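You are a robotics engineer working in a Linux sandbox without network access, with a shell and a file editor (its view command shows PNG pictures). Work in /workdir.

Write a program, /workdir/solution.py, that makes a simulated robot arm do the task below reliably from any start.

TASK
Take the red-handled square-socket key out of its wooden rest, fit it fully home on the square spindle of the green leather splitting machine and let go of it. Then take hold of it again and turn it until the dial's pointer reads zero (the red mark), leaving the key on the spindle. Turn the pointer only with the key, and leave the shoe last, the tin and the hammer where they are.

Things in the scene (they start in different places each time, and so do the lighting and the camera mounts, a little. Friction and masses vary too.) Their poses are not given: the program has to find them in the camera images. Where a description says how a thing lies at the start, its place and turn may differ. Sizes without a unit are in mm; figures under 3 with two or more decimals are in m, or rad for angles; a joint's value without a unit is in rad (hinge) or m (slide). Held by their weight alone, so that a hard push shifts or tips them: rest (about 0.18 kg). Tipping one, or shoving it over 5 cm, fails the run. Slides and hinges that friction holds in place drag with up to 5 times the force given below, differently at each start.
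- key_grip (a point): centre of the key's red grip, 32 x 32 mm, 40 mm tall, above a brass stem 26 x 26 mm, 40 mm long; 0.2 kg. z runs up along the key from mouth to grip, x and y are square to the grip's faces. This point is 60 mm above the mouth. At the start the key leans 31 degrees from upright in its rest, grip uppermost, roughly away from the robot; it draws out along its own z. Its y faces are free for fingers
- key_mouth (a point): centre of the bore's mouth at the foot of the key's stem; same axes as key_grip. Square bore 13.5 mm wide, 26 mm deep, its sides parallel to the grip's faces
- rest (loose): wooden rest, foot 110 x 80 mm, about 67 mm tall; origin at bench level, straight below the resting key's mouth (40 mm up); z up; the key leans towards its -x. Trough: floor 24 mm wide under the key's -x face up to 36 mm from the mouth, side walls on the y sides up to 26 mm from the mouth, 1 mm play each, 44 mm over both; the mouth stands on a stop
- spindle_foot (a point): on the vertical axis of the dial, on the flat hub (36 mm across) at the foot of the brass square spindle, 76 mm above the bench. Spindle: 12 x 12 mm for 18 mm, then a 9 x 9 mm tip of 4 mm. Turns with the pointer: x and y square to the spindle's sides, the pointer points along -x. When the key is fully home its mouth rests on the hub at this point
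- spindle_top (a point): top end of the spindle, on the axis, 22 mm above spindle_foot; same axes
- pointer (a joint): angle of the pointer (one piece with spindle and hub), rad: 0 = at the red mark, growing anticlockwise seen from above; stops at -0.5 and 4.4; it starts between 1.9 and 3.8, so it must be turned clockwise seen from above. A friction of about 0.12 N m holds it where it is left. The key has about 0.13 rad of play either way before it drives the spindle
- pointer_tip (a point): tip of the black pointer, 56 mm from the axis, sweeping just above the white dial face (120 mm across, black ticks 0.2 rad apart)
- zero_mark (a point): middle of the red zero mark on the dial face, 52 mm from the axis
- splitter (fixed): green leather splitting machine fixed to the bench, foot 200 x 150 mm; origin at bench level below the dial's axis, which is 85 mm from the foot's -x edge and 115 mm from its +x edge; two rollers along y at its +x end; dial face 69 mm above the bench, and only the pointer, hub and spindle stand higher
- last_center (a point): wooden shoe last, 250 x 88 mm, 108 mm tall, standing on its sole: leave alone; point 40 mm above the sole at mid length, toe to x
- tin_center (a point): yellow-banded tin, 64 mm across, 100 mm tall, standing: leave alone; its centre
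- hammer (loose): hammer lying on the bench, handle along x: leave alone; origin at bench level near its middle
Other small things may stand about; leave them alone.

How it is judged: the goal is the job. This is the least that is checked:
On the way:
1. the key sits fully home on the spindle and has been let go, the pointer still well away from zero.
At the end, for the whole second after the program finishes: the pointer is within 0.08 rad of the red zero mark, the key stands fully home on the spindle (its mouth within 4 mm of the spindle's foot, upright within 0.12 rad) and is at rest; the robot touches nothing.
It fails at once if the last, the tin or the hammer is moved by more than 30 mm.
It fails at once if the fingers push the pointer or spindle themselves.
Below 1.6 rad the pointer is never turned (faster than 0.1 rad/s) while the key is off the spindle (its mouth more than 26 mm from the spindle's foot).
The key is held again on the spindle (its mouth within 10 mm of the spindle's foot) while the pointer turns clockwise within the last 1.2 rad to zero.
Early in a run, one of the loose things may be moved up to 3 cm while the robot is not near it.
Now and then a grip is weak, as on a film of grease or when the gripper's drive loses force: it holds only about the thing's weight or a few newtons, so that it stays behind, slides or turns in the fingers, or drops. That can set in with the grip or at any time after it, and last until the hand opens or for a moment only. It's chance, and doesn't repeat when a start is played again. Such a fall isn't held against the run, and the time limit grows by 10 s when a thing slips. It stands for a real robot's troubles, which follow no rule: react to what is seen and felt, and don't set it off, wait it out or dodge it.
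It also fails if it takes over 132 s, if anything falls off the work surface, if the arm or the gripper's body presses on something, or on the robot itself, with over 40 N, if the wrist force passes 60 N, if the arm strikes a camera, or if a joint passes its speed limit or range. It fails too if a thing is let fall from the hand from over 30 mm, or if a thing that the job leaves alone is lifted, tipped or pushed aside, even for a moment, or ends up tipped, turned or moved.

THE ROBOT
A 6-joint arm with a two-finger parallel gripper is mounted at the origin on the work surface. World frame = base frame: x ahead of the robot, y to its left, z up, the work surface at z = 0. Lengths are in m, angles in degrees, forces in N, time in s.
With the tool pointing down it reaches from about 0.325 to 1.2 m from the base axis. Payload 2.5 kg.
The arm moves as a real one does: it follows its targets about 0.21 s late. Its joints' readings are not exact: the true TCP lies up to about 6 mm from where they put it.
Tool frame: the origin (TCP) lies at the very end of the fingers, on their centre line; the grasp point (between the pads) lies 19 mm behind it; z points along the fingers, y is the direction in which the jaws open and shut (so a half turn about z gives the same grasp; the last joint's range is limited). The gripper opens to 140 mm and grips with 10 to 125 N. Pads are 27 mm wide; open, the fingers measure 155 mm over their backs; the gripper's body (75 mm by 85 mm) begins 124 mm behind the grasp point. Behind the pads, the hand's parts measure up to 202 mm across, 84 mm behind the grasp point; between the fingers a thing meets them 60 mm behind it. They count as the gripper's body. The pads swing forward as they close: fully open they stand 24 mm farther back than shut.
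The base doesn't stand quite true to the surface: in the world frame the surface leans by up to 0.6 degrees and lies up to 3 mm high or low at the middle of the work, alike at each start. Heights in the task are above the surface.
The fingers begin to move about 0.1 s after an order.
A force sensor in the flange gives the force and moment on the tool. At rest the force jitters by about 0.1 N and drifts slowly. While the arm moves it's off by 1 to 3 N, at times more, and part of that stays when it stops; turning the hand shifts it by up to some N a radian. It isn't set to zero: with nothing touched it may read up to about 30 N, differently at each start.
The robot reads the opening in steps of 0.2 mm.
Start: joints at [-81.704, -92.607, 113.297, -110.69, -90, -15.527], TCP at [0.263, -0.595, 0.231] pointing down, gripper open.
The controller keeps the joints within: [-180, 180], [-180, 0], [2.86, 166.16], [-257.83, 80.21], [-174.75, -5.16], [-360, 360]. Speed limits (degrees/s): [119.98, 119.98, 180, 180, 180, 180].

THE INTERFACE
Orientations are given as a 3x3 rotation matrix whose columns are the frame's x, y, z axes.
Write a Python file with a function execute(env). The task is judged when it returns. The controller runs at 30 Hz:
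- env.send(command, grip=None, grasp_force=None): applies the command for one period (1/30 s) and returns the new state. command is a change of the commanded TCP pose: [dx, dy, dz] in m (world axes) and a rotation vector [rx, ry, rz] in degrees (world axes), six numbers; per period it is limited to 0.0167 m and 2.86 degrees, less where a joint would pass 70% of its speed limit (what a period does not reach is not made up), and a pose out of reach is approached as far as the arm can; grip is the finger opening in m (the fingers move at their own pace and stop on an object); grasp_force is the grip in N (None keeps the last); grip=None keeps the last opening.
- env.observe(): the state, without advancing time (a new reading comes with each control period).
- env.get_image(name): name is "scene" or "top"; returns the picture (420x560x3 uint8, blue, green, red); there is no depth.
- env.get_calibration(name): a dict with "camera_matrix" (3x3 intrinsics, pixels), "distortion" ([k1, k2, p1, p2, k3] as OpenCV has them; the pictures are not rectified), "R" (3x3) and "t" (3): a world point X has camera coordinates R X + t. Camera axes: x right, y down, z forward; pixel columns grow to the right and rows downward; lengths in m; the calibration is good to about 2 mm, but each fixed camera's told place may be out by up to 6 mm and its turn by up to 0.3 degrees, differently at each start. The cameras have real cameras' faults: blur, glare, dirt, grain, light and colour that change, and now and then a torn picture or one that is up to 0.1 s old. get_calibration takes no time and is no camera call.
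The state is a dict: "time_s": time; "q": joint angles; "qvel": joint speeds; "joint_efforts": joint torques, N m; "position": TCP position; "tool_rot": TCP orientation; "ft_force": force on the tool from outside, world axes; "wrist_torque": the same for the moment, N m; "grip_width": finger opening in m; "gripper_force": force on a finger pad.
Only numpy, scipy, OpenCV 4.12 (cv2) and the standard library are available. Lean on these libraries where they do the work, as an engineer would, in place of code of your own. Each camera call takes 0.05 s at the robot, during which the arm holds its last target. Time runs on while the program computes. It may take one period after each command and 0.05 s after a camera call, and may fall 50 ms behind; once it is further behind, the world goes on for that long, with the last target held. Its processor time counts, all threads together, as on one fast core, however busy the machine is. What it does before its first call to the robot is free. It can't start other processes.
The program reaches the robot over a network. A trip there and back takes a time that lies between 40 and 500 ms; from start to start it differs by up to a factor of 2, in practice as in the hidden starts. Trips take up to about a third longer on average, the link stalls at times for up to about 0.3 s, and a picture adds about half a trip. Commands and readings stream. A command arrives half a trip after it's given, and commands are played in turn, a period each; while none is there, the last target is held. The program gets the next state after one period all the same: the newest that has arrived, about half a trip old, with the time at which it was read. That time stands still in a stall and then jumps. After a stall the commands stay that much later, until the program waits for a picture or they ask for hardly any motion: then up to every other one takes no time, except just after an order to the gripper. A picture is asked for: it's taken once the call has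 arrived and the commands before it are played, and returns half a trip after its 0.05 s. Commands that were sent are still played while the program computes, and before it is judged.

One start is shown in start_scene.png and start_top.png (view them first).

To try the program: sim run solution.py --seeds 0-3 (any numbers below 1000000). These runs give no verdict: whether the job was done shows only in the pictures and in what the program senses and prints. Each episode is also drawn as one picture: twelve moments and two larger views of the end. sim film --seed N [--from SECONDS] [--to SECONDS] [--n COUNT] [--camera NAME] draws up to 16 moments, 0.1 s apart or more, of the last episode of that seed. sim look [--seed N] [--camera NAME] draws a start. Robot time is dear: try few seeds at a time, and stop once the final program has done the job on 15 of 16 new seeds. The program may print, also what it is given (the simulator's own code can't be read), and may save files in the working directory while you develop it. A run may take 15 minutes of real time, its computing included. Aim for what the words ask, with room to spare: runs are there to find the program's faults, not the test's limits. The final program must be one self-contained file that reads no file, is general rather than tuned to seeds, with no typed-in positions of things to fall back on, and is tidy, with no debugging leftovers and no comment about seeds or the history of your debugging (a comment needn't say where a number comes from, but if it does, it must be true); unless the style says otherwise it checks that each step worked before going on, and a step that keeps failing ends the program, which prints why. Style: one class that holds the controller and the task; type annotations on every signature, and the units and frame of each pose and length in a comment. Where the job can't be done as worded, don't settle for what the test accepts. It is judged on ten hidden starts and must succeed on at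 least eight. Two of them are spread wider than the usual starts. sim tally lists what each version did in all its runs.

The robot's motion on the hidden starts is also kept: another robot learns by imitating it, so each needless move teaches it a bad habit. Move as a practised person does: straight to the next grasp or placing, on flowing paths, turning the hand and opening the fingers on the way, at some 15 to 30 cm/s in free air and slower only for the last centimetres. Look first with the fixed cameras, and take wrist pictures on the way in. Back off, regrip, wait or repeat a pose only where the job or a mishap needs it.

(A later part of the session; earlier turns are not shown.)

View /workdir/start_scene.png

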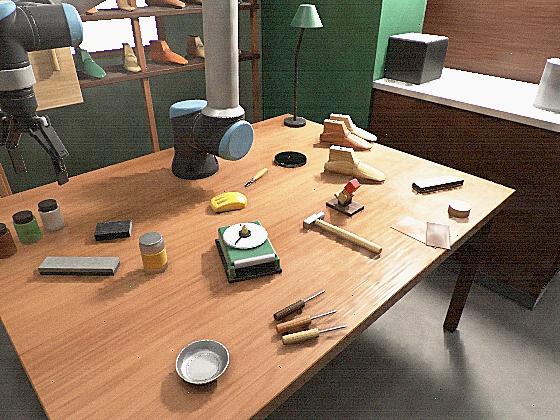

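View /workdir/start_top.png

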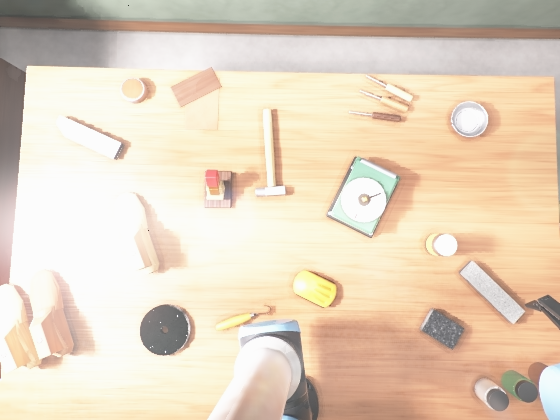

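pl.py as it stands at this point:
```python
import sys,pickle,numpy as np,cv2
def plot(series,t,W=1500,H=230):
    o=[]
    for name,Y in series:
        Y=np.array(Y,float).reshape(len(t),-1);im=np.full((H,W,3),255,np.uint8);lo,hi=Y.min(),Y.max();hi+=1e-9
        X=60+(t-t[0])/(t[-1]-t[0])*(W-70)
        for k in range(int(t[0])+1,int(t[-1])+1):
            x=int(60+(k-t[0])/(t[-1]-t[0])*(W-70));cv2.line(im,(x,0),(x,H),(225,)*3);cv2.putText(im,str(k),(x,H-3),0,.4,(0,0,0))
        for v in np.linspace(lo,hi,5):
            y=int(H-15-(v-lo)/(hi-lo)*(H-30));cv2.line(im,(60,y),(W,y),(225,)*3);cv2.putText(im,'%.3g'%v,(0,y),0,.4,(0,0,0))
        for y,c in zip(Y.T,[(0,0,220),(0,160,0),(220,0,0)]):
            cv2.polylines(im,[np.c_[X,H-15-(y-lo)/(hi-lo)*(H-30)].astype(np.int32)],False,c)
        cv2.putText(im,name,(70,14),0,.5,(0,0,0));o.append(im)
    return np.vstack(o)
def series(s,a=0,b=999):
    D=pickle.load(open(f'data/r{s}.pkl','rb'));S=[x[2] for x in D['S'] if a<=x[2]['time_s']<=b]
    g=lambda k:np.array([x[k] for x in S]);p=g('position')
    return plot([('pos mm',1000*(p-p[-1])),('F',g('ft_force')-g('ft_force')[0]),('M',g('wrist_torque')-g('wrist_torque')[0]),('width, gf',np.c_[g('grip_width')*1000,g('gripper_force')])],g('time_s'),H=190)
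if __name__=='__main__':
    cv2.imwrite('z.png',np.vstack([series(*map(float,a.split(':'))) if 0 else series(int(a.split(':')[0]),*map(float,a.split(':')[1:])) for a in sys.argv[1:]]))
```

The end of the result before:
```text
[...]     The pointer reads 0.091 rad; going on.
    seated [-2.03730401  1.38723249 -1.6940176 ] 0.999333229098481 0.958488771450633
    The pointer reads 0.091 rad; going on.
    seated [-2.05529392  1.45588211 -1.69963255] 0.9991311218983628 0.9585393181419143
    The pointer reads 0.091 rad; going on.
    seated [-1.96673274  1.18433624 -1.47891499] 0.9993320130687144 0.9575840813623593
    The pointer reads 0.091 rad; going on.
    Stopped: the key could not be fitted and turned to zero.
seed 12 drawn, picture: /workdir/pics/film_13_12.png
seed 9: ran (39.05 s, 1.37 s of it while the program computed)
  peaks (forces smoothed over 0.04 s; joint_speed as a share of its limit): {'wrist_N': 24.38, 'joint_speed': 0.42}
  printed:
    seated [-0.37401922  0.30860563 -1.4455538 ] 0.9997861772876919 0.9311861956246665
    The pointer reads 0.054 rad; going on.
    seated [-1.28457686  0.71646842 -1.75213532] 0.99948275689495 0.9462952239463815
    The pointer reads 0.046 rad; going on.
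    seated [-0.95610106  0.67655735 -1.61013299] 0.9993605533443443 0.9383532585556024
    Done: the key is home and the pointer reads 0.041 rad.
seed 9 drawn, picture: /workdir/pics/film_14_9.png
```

```bash
cd /workdir; python3 pl.py 1:11:30 12:13:32; mv z.png z2.png; python3 pl.py 9:11:31
```

View /workdir/z2.png

View /workdir/z.png

View /workdir/pics/film_14_9.png

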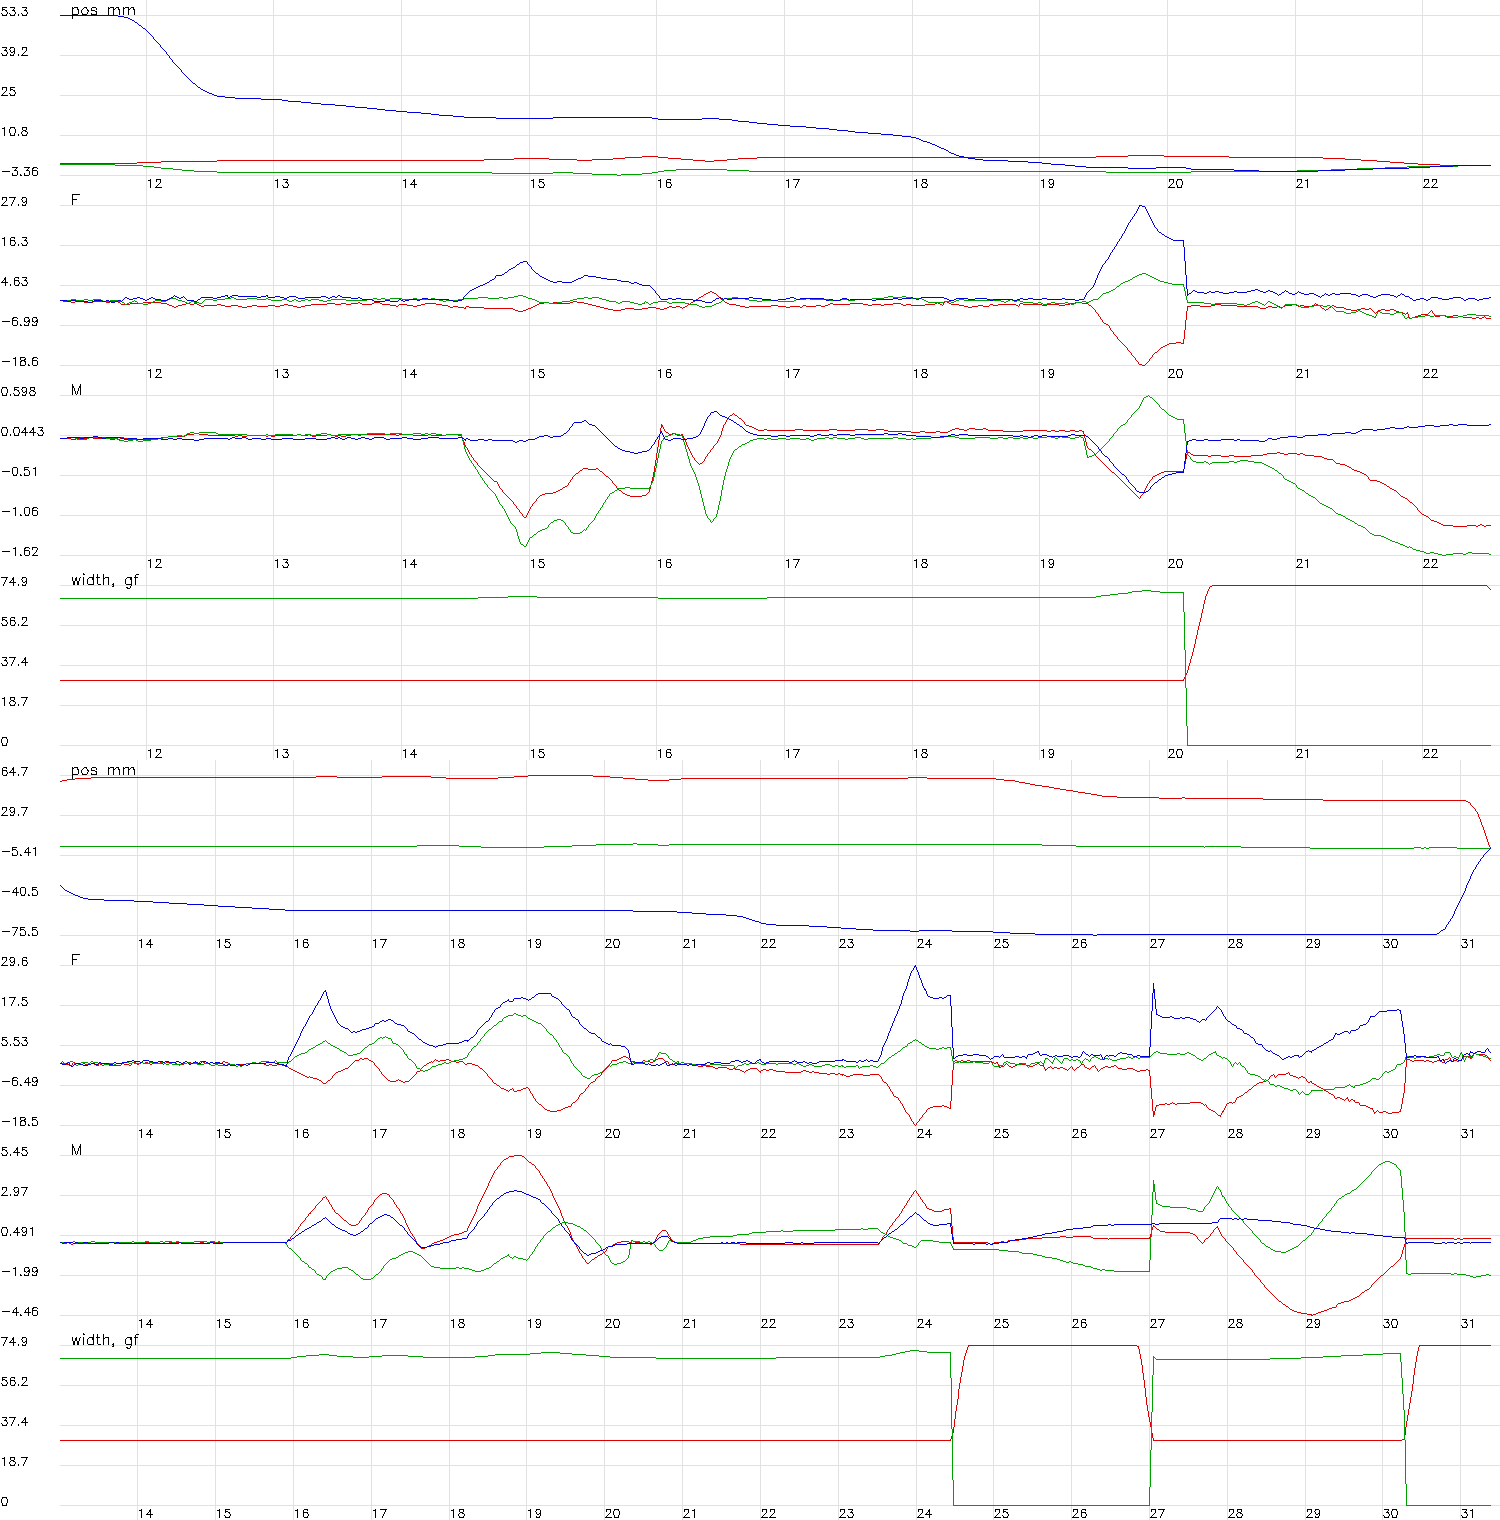

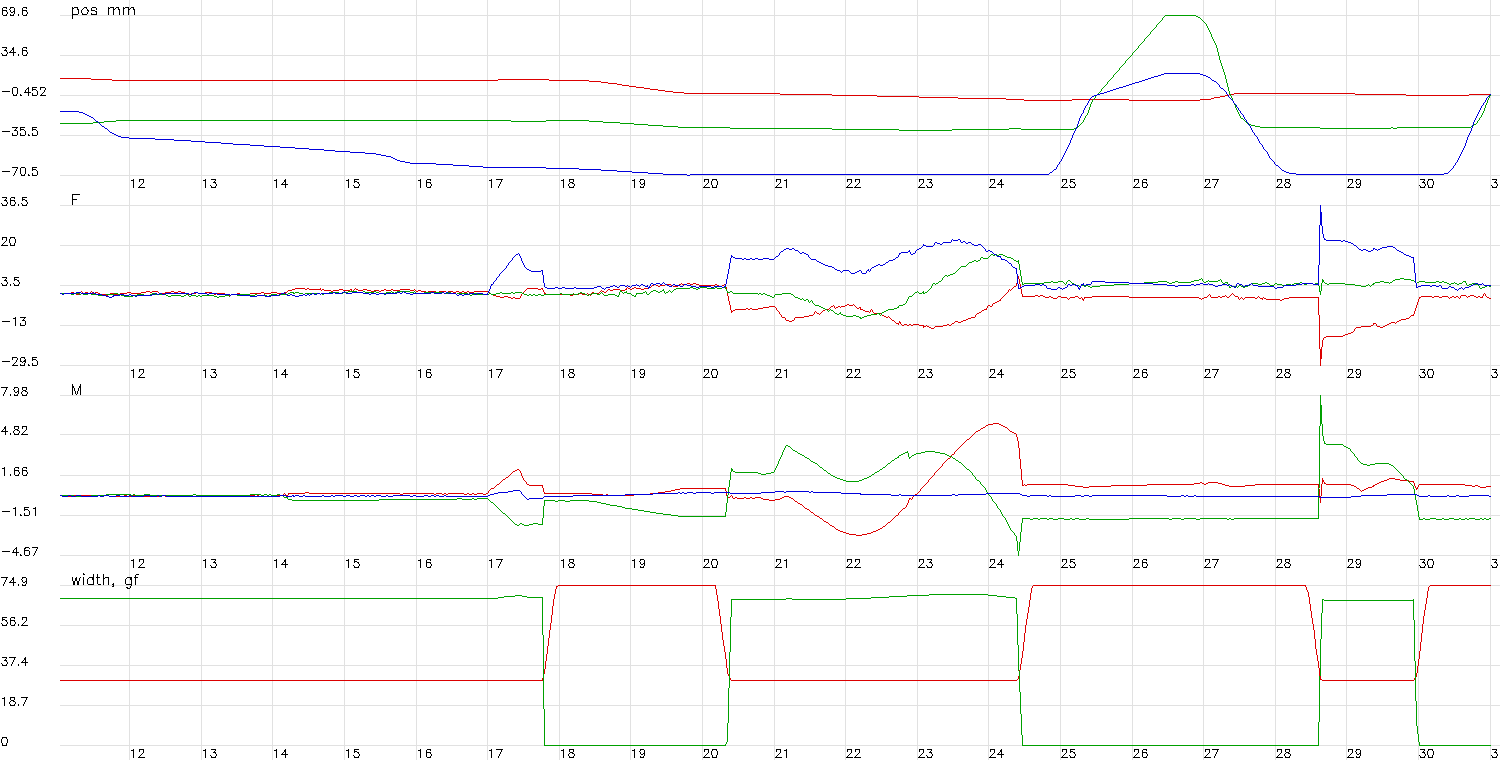

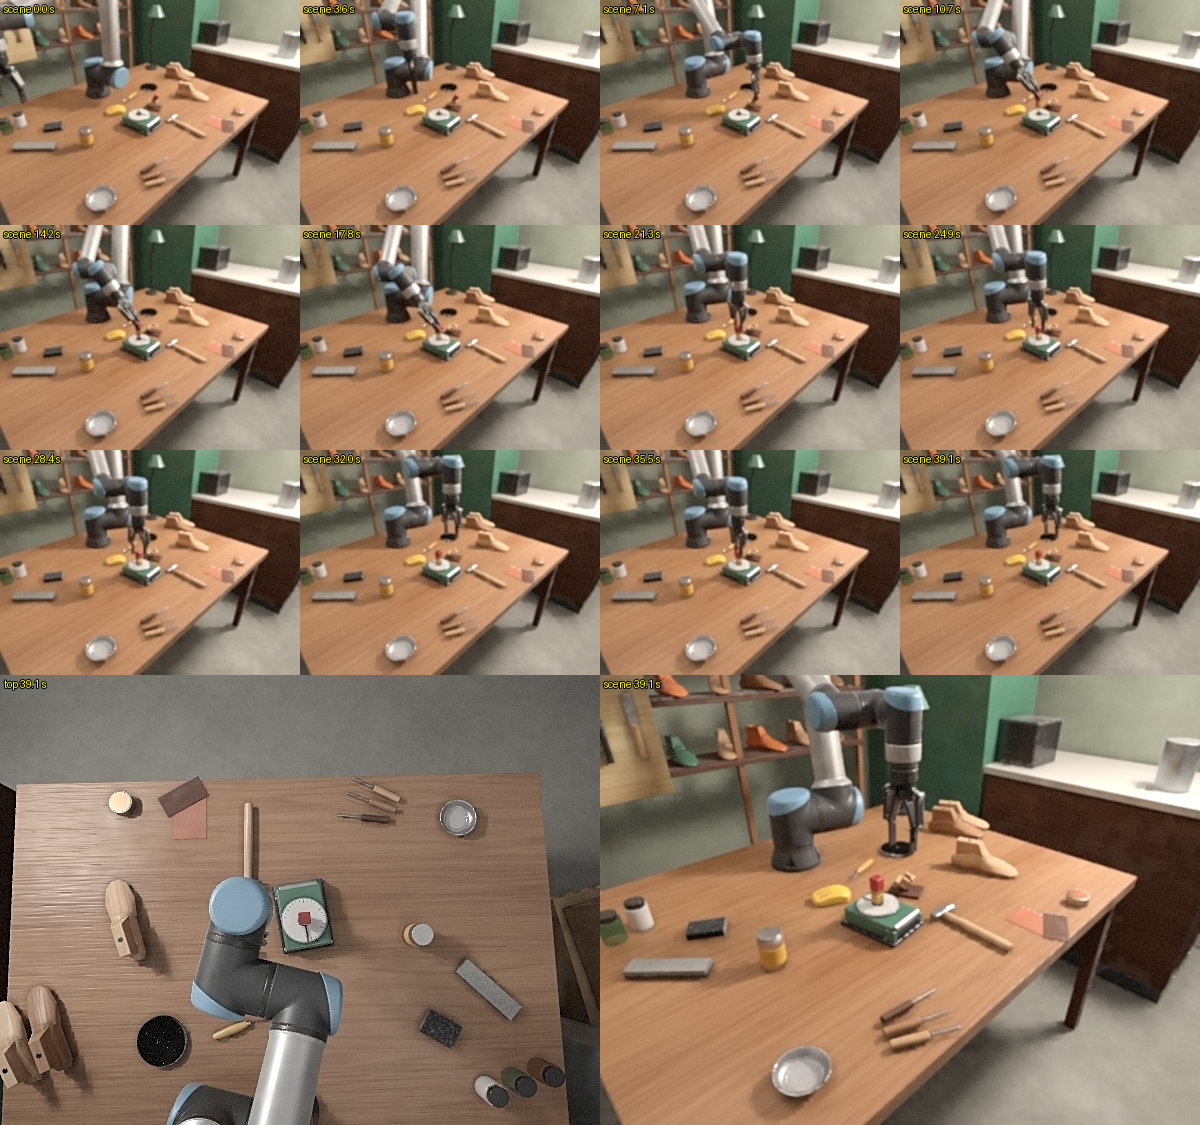

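```bash
cd /workdir; cat > a1.py <<'E'
import pickle,numpy as np,sys
np.set_printoptions(suppress=True,linewidth=200,precision=2,floatmode='fixed',sign=' ')
for s,a,b in((12,26.7,30.6),(12,34,37.5),(9,20,24.7),(9,28.2,30.2)):
  D=pickle.load(open(f'data/r{s}.pkl','rb'));S=[x[2] for x in D['S'] if a<x[2]['time_s']<b];print(s)
  y=np.unwrap([np.arctan2(x['tool_rot'][1,0],x['tool_rot'][0,0]) for x in S])
  for k,x in list(enumerate(S))[::4]:
    print('%.2f %.3f'%(x['time_s'],y[k]-y[0]),1000*(x['position']-S[0]['position']),x['ft_force']-S[0]['ft_force'],x['wrist_torque']-S[0]['wrist_torque'],'%.1f'%(x['grip_width']*1000),x['tool_rot'][:2,0])
E
python3 a1.py
```

```text
12
26.73 0.000 [ 0.00  0.00  0.00] [ 0.00  0.00  0.00] [ 0.00  0.00  0.00] 74.9 [ 0.13 -0.99]
26.82 -0.003 [-0.09  0.04 -0.00] [-0.55  0.02 -0.65] [-0.01 -0.01  0.00] 74.9 [ 0.12 -0.99]
26.97 -0.005 [-0.12  0.04  0.01] [-0.25 -0.20 -0.60] [-0.00 -0.00  0.00] 48.6 [ 0.12 -0.99]
27.14 -0.006 [-0.50 -0.21  0.31] [-10.84   1.02  11.24] [ 0.42  4.04  0.04] 30.0 [ 0.12 -0.99]
27.27 -0.006 [-0.49 -0.20  0.31] [-10.39   0.88  11.22] [ 0.40  3.97  0.04] 30.0 [ 0.12 -0.99]
27.40 -0.006 [-0.50 -0.20  0.31] [-10.45   0.89  11.15] [ 0.38  3.96  0.04] 30.0 [ 0.12 -0.99]
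27.54 -0.007 [-0.52 -0.22  0.31] [-10.13   0.69  10.73] [ 0.31  3.83  0.08] 30.0 [ 0.12 -0.99]
27.68 -0.024 [-0.62 -0.31  0.33] [-10.27  -1.13  10.51] [-0.29  3.72  0.08] 30.0 [ 0.10 -0.99]
27.76 -0.062 [-0.75 -0.29  0.32] [-11.95   0.42  11.49] [ 0.06  4.22  0.09] 30.0 [ 0.06 -1.00]
27.94 -0.222 [-1.09 -0.16  0.30] [-12.72  -0.34  12.57] [ 0.16  4.63  0.36] 30.0 [-0.10 -1.00]
28.07 -0.361 [-1.13 -0.25  0.32] [-10.31  -2.73   8.92] [-0.55  3.79  0.32] 30.0 [-0.23 -0.97]
28.19 -0.492 [-1.18 -0.36  0.33] [-8.02 -2.97  7.24] [-1.26  3.12  0.34] 30.0 [-0.36 -0.93]
28.34 -0.661 [-1.29 -0.48  0.33] [-5.18 -5.30  4.75] [-2.10  2.35  0.32] 30.0 [-0.51 -0.86]
28.48 -0.818 [-1.40 -0.60  0.35] [-3.71 -7.05  1.76] [-2.93  1.67  0.28] 30.0 [-0.64 -0.77]
28.59 -0.957 [-1.50 -0.73  0.36] [-1.65 -8.32  0.14] [-3.52  1.28  0.22] 30.0 [-0.74 -0.67]
28.74 -1.137 [-1.66 -0.88  0.36] [-1.80 -9.36 -1.26] [-4.15  1.18  0.10] 30.0 [-0.85 -0.53]
28.88 -1.297 [-1.80 -1.03  0.38] [-2.44 -9.90 -0.42] [-4.54  1.44  0.02] 30.0 [-0.92 -0.39]
29.00 -1.447 [-1.94 -1.15  0.38] [ -3.02 -11.22   0.54] [-4.65  1.98 -0.07] 30.0 [-0.97 -0.25]
29.08 -1.547 [-2.02 -1.23  0.39] [ -3.99 -10.02   0.79] [-4.73  2.35 -0.16] 30.0 [-0.99 -0.15]
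29.08 -1.547 [-2.02 -1.23  0.39] [ -3.99 -10.02   0.79] [-4.73  2.35 -0.16] 30.0 [-0.99 -0.15]
29.39 -1.917 [-2.37 -1.47  0.38] [-8.78 -9.18  6.11] [-4.24  4.21 -0.45] 30.0 [-0.98  0.22]
29.54 -2.029 [-2.48 -1.52  0.37] [-8.73 -8.62  6.84] [-3.87  4.80 -0.50] 30.0 [-0.95  0.33]
29.65 -2.083 [-2.53 -1.55  0.38] [-10.24  -8.59   7.01] [-3.67  5.06 -0.54] 30.0 [-0.93  0.38]
29.81 -2.224 [-2.68 -1.60  0.37] [-11.74  -7.32   9.95] [-3.12  5.86 -0.61] 30.0 [-0.86  0.50]
29.89 -2.311 [-2.76 -1.62  0.36] [-13.36  -6.46  11.41] [-2.75  6.29 -0.68] 30.0 [-0.82  0.58]
30.07 -2.449 [-2.93 -1.65  0.35] [-13.40  -4.71  13.27] [-1.93  6.81 -0.75] 30.0 [-0.73  0.68]
30.19 -2.490 [-3.04 -1.70  0.34] [-13.13  -2.33  13.49] [-1.43  6.45 -0.80] 30.0 [-0.70  0.71]
30.34 -2.506 [-2.57 -1.24  0.14] [ 2.67 -0.11 -0.60] [ 0.04 -0.18 -1.13] 46.1 [-0.69  0.72]
30.48 -2.510 [-2.58 -1.19  0.03] [ 2.38 -0.17 -0.75] [ 0.01 -0.17 -1.12] 74.6 [-0.69  0.73]
12
34.02 0.000 [ 0.00  0.00  0.00] [ 0.00  0.00  0.00] [ 0.00  0.00  0.00] 74.9 [-0.85  0.53]
34.16 0.002 [  1.27   0.08 -13.85] [-0.27  1.07  0.04] [-0.01  0.01 -0.02] 74.9 [-0.85  0.53]
34.27 0.003 [  1.50   0.14 -24.64] [ 0.40  0.24 -0.25] [ 0.01  0.04  0.00] 74.9 [-0.85  0.53]
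34.42 0.003 [  1.49   0.25 -33.56] [-1.15 -0.18 -0.97] [ 0.05  0.01  0.02] 74.9 [-0.85  0.53]
34.54 0.003 [  1.52   0.24 -36.76] [ 0.02  0.27 -0.20] [ 0.01  0.03 -0.00] 74.9 [-0.85  0.53]
34.69 0.003 [  1.57   0.21 -37.89] [ 0.26  0.77  0.11] [-0.00  0.07 -0.00] 74.9 [-0.85  0.53]
34.82 0.003 [  1.61   0.19 -38.12] [ 0.28  0.47  0.24] [ 0.00  0.07  0.02] 67.2 [-0.85  0.53]
34.96 0.003 [  1.64   0.04 -38.12] [-1.47 -4.70  5.62] [-2.05  0.64  0.03] 32.0 [-0.85  0.53]
35.06 0.003 [  1.76  -0.26 -37.83] [-2.12 -2.01  5.22] [-0.82  0.80 -0.01] 30.0 [-0.85  0.53]
35.17 0.003 [  1.76  -0.27 -37.82] [-2.04 -1.93  4.90] [-0.81  0.80 -0.00] 30.0 [-0.85  0.53]
35.33 0.003 [  1.77  -0.27 -37.82] [-1.88 -2.18  4.92] [-0.82  0.79 -0.01] 30.0 [-0.85  0.53]
35.46 0.003 [  1.76  -0.27 -37.82] [-1.92 -1.78  5.00] [-0.81  0.78  0.00] 30.0 [-0.85  0.53]
35.58 -0.007 [  1.75  -0.29 -37.82] [-1.74 -0.95  4.85] [-0.93  0.81  0.01] 30.0 [-0.84  0.54]
35.73 -0.061 [  1.74  -0.47 -37.78] [-1.35 -5.58  3.02] [-2.18  0.72  0.03] 30.0 [-0.81  0.58]
35.89 -0.153 [  1.71  -0.95 -37.72] [ -2.37 -10.72  -0.51] [-4.36  0.64  0.03] 30.0 [-0.76  0.65]
36.02 -0.213 [  1.65  -1.19 -37.70] [ -2.09 -12.36  -0.57] [-5.04  0.85  0.25] 30.0 [-0.72  0.70]
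36.15 -0.241 [  1.62  -1.27 -37.70] [ -2.23 -12.37  -0.79] [-5.17  0.98  0.25] 30.0 [-0.70  0.72]
36.29 -0.251 [  1.60  -1.31 -37.71] [ -2.34 -12.05  -0.53] [-5.02  0.99  0.23] 30.0 [-0.69  0.72]
36.33 -0.253 [  1.60  -1.33 -37.71] [ -2.35 -11.15  -0.35] [-4.94  0.97  0.22] 30.0 [-0.69  0.73]
36.53 -0.255 [  1.52  -0.12 -38.24] [ 0.19  0.23  1.17] [-0.02  0.04 -0.12] 68.9 [-0.69  0.73]
36.69 -0.255 [  1.53  -0.11 -38.22] [ 0.23  0.30  0.97] [-0.02  0.05 -0.14] 74.9 [-0.69  0.73]
36.79 -0.255 [  1.53  -0.11 -38.24] [-0.04 -0.12  0.64] [-0.02  0.05 -0.13] 74.9 [-0.69  0.73]
36.92 -0.255 [  1.46  -0.06 -37.92] [ 0.22  0.12  0.38] [-0.01  0.04 -0.13] 74.9 [-0.69  0.73]
37.06 -0.255 [  1.36   0.02 -32.89] [ 0.02  0.00  0.31] [-0.01  0.05 -0.12] 74.9 [-0.69  0.73]
37.19 -0.255 [  1.45  -0.05 -18.68] [ 0.65  0.38 -0.51] [ 0.00  0.03 -0.12] 74.9 [-0.69  0.73]
37.33 -0.255 [ 0.96 -0.28  1.78] [ 1.74 -0.42 -0.24] [ 0.00 -0.08 -0.12] 74.9 [-0.69  0.73]
37.49 -0.255 [-11.27  -0.56  24.88] [ 1.77  0.30  0.49] [-0.04 -0.16 -0.15] 74.9 [-0.69  0.73]
9
20.03 0.000 [ 0.00  0.00  0.00] [ 0.00  0.00  0.00] [ 0.00  0.00  0.00] 74.9 [ 0.47 -0.88]
20.18 0.004 [-0.02 -0.07  0.01] [ 0.28 -0.12  0.04] [ 0.00 -0.00 -0.02] 74.9 [ 0.48 -0.88]
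20.32 0.005 [-0.02 -0.09  0.03] [ 0.14  0.07  0.01] [ 0.00  0.03 -0.00] 42.2 [ 0.48 -0.88]
20.47 0.006 [-0.20 -0.46  0.29] [-10.08  -2.30  11.46] [-0.74  3.52 -0.03] 30.0 [ 0.48 -0.88]
20.59 0.006 [-0.20 -0.47  0.29] [-9.84 -2.37 11.62] [-0.74  3.50 -0.03] 30.0 [ 0.48 -0.88]
20.70 0.006 [-0.21 -0.45  0.28] [-9.76 -2.42 11.40] [-0.75  3.48 -0.04] 30.0 [ 0.48 -0.88]
20.83 0.005 [-0.22 -0.47  0.30] [-9.62 -2.66 11.18] [-0.78  3.35 -0.00] 30.0 [ 0.48 -0.88]
20.99 -0.028 [-0.33 -0.54  0.31] [-8.67 -4.03 11.00] [-0.93  3.48  0.05] 30.0 [ 0.45 -0.89]
21.12 -0.111 [-0.62 -0.55  0.27] [-13.26  -2.50  14.63] [-0.73  5.00  0.07] 30.0 [ 0.37 -0.93]
21.27 -0.219 [-0.86 -0.58  0.27] [-14.32  -3.32  15.68] [-0.89  5.25  0.10] 30.0 [ 0.27 -0.96]
21.39 -0.340 [-0.95 -0.67  0.27] [-13.31  -4.40  14.27] [-1.35  4.86  0.07] 30.0 [ 0.15 -0.99]
21.52 -0.490 [-1.05 -0.81  0.28] [-12.60  -5.41  11.37] [-1.89  4.40  0.06] 30.0 [ 0.00 -1.00]
21.63 -0.617 [-1.15 -0.91  0.29] [-11.91  -7.65   9.87] [-2.31  3.97  0.04] 30.0 [-0.13 -0.99]
21.79 -0.806 [-1.35 -1.07  0.28] [-9.04 -9.09  8.28] [-2.93  3.32  0.00] 30.0 [-0.31 -0.95]
21.93 -0.976 [-1.54 -1.22  0.29] [ -9.06 -10.21   6.13] [-3.38  2.91 -0.00] 30.0 [-0.47 -0.88]
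22.06 -1.126 [-1.72 -1.36  0.29] [ -8.12 -11.98   6.07] [-3.62  2.75 -0.06] 30.0 [-0.59 -0.81]
22.20 -1.296 [-1.93 -1.52  0.31] [ -9.05 -12.13   6.75] [-3.69  2.84 -0.08] 30.0 [-0.72 -0.69]
22.32 -1.436 [-2.12 -1.62  0.30] [-10.87 -11.66   6.93] [-3.58  3.12 -0.11] 30.0 [-0.81 -0.59]
22.47 -1.616 [-2.34 -1.77  0.31] [-11.64 -10.70   9.17] [-3.23  3.64 -0.14] 30.0 [-0.90 -0.43]
22.60 -1.776 [-2.54 -1.87  0.31] [-12.95  -9.02  10.36] [-2.69  4.19 -0.18] 30.0 [-0.96 -0.28]
22.73 -1.936 [-2.76 -1.97  0.30] [-15.95  -8.25  12.55] [-2.02  4.69 -0.19] 30.0 [-0.99 -0.13]
22.87 -2.095 [-2.96 -2.04  0.31] [-16.37  -5.47  14.17] [-1.25  5.15 -0.19] 30.0 [-1.00  0.03]
23.00 -2.255 [-3.11 -2.07  0.32] [-16.25  -1.74  15.53] [-0.39  4.97 -0.20] 30.0 [-0.98  0.19]
23.09 -2.365 [-3.27 -2.08  0.31] [-17.30  -2.61  17.48] [ 0.20  5.09 -0.22] 30.0 [-0.95  0.30]
23.26 -2.565 [-3.54 -2.08  0.33] [-17.18   1.31  18.39] [ 1.24  5.10 -0.21] 30.0 [-0.88  0.48]
23.40 -2.735 [-3.79 -2.03  0.33] [-16.70   4.95  18.40] [ 2.14  4.89 -0.19] 30.0 [-0.78  0.62]
23.50 -2.855 [-3.95 -1.98  0.35] [-15.54   5.86  18.97] [ 2.72  4.62 -0.16] 30.0 [-0.70  0.71]
23.66 -3.045 [-4.21 -1.84  0.35] [-14.37   8.72  18.49] [ 3.62  4.00 -0.16] 30.0 [-0.55  0.83]
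23.80 -3.215 [-4.41 -1.70  0.38] [-13.11  11.28  16.92] [ 4.33  3.20 -0.15] 30.0 [-0.41  0.91]
23.93 -3.373 [-4.58 -1.53  0.41] [-10.03  11.82  15.62] [ 4.86  2.28 -0.11] 30.0 [-0.26  0.97]
24.07 -3.505 [-4.72 -1.37  0.43] [-7.53 13.07 13.82] [ 5.14  1.23 -0.07] 30.0 [-0.13  0.99]
24.18 -3.573 [-4.84 -1.23  0.44] [-5.31 13.75 11.16] [ 5.02  0.25 -0.09] 30.0 [-0.06  1.00]
24.31 -3.602 [-4.95 -1.05  0.50] [-1.94 12.45  9.62] [ 4.54 -1.00 -0.07] 30.0 [-0.03  1.00]
24.47 -3.614 [-5.55 -1.26  0.23] [-4.54  1.40  0.17] [ 0.25 -0.15 -0.25] 41.9 [-0.02  1.00]
24.59 -3.616 [-5.90 -1.36  0.03] [-4.63  1.56  0.59] [ 0.30 -0.19 -0.25] 72.7 [-0.02  1.00]
9
28.21 0.000 [ 0.00  0.00  0.00] [ 0.00  0.00  0.00] [ 0.00  0.00  0.00] 74.9 [-0.20  0.98]
28.34 0.000 [ 0.05 -0.03 -1.13] [-0.12 -0.02  0.72] [-0.02  0.01 -0.01] 74.9 [-0.20  0.98]
28.47 0.000 [ 0.07 -0.03 -1.43] [-0.15  0.16  0.62] [-0.03 -0.00 -0.00] 70.9 [-0.20  0.98]
28.60 0.000 [ 0.09 -0.04 -1.52] [ 0.06  0.38  0.56] [-0.01  0.01 -0.01] 38.2 [-0.20  0.98]
28.73 -0.000 [-0.31 -0.31 -1.26] [-16.20  -0.13  18.63] [ 0.01  5.87 -0.08] 30.0 [-0.20  0.98]
28.82 -0.000 [-0.31 -0.30 -1.26] [-16.06   0.25  18.53] [ 0.02  5.83 -0.08] 30.0 [-0.20  0.98]
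29.00 -0.000 [-0.33 -0.30 -1.26] [-15.41   0.07  18.26] [ 0.02  5.66 -0.07] 30.0 [-0.20  0.98]
29.14 -0.006 [-0.43 -0.32 -1.25] [-12.68  -0.58  16.13] [-0.21  4.81  0.01] 30.0 [-0.20  0.98]
29.24 -0.025 [-0.51 -0.36 -1.22] [-12.03  -0.73  14.94] [-0.42  4.32  0.06] 30.0 [-0.18  0.98]
29.38 -0.073 [-0.72 -0.31 -1.21] [-10.75  -0.13  15.24] [-0.11  4.31  0.08] 30.0 [-0.13  0.99]
29.54 -0.141 [-1.02 -0.21 -1.22] [-11.83   0.55  15.62] [ 0.35  4.39  0.10] 30.0 [-0.06  1.00]
29.65 -0.168 [-1.15 -0.17 -1.23] [-10.56   1.64  15.76] [ 0.45  4.12  0.14] 30.0 [-0.04  1.00]
29.81 -0.183 [-1.27 -0.16 -1.22] [-8.99  2.07 12.72] [ 0.31  3.17  0.12] 30.0 [-0.02  1.00]
29.93 -0.186 [-1.34 -0.15 -1.20] [-7.41  1.36 11.67] [ 0.24  2.57  0.12] 30.0 [-0.02  1.00]
30.07 -0.187 [-1.45  0.01 -1.53] [ 0.31  1.03 -0.19] [-0.03 -0.02  0.02] 58.5 [-0.02  1.00]
30.19 -0.188 [-1.47  0.02 -1.55] [-0.04  0.88 -0.09] [-0.02 -0.01  0.01] 74.9 [-0.02  1.00]
```

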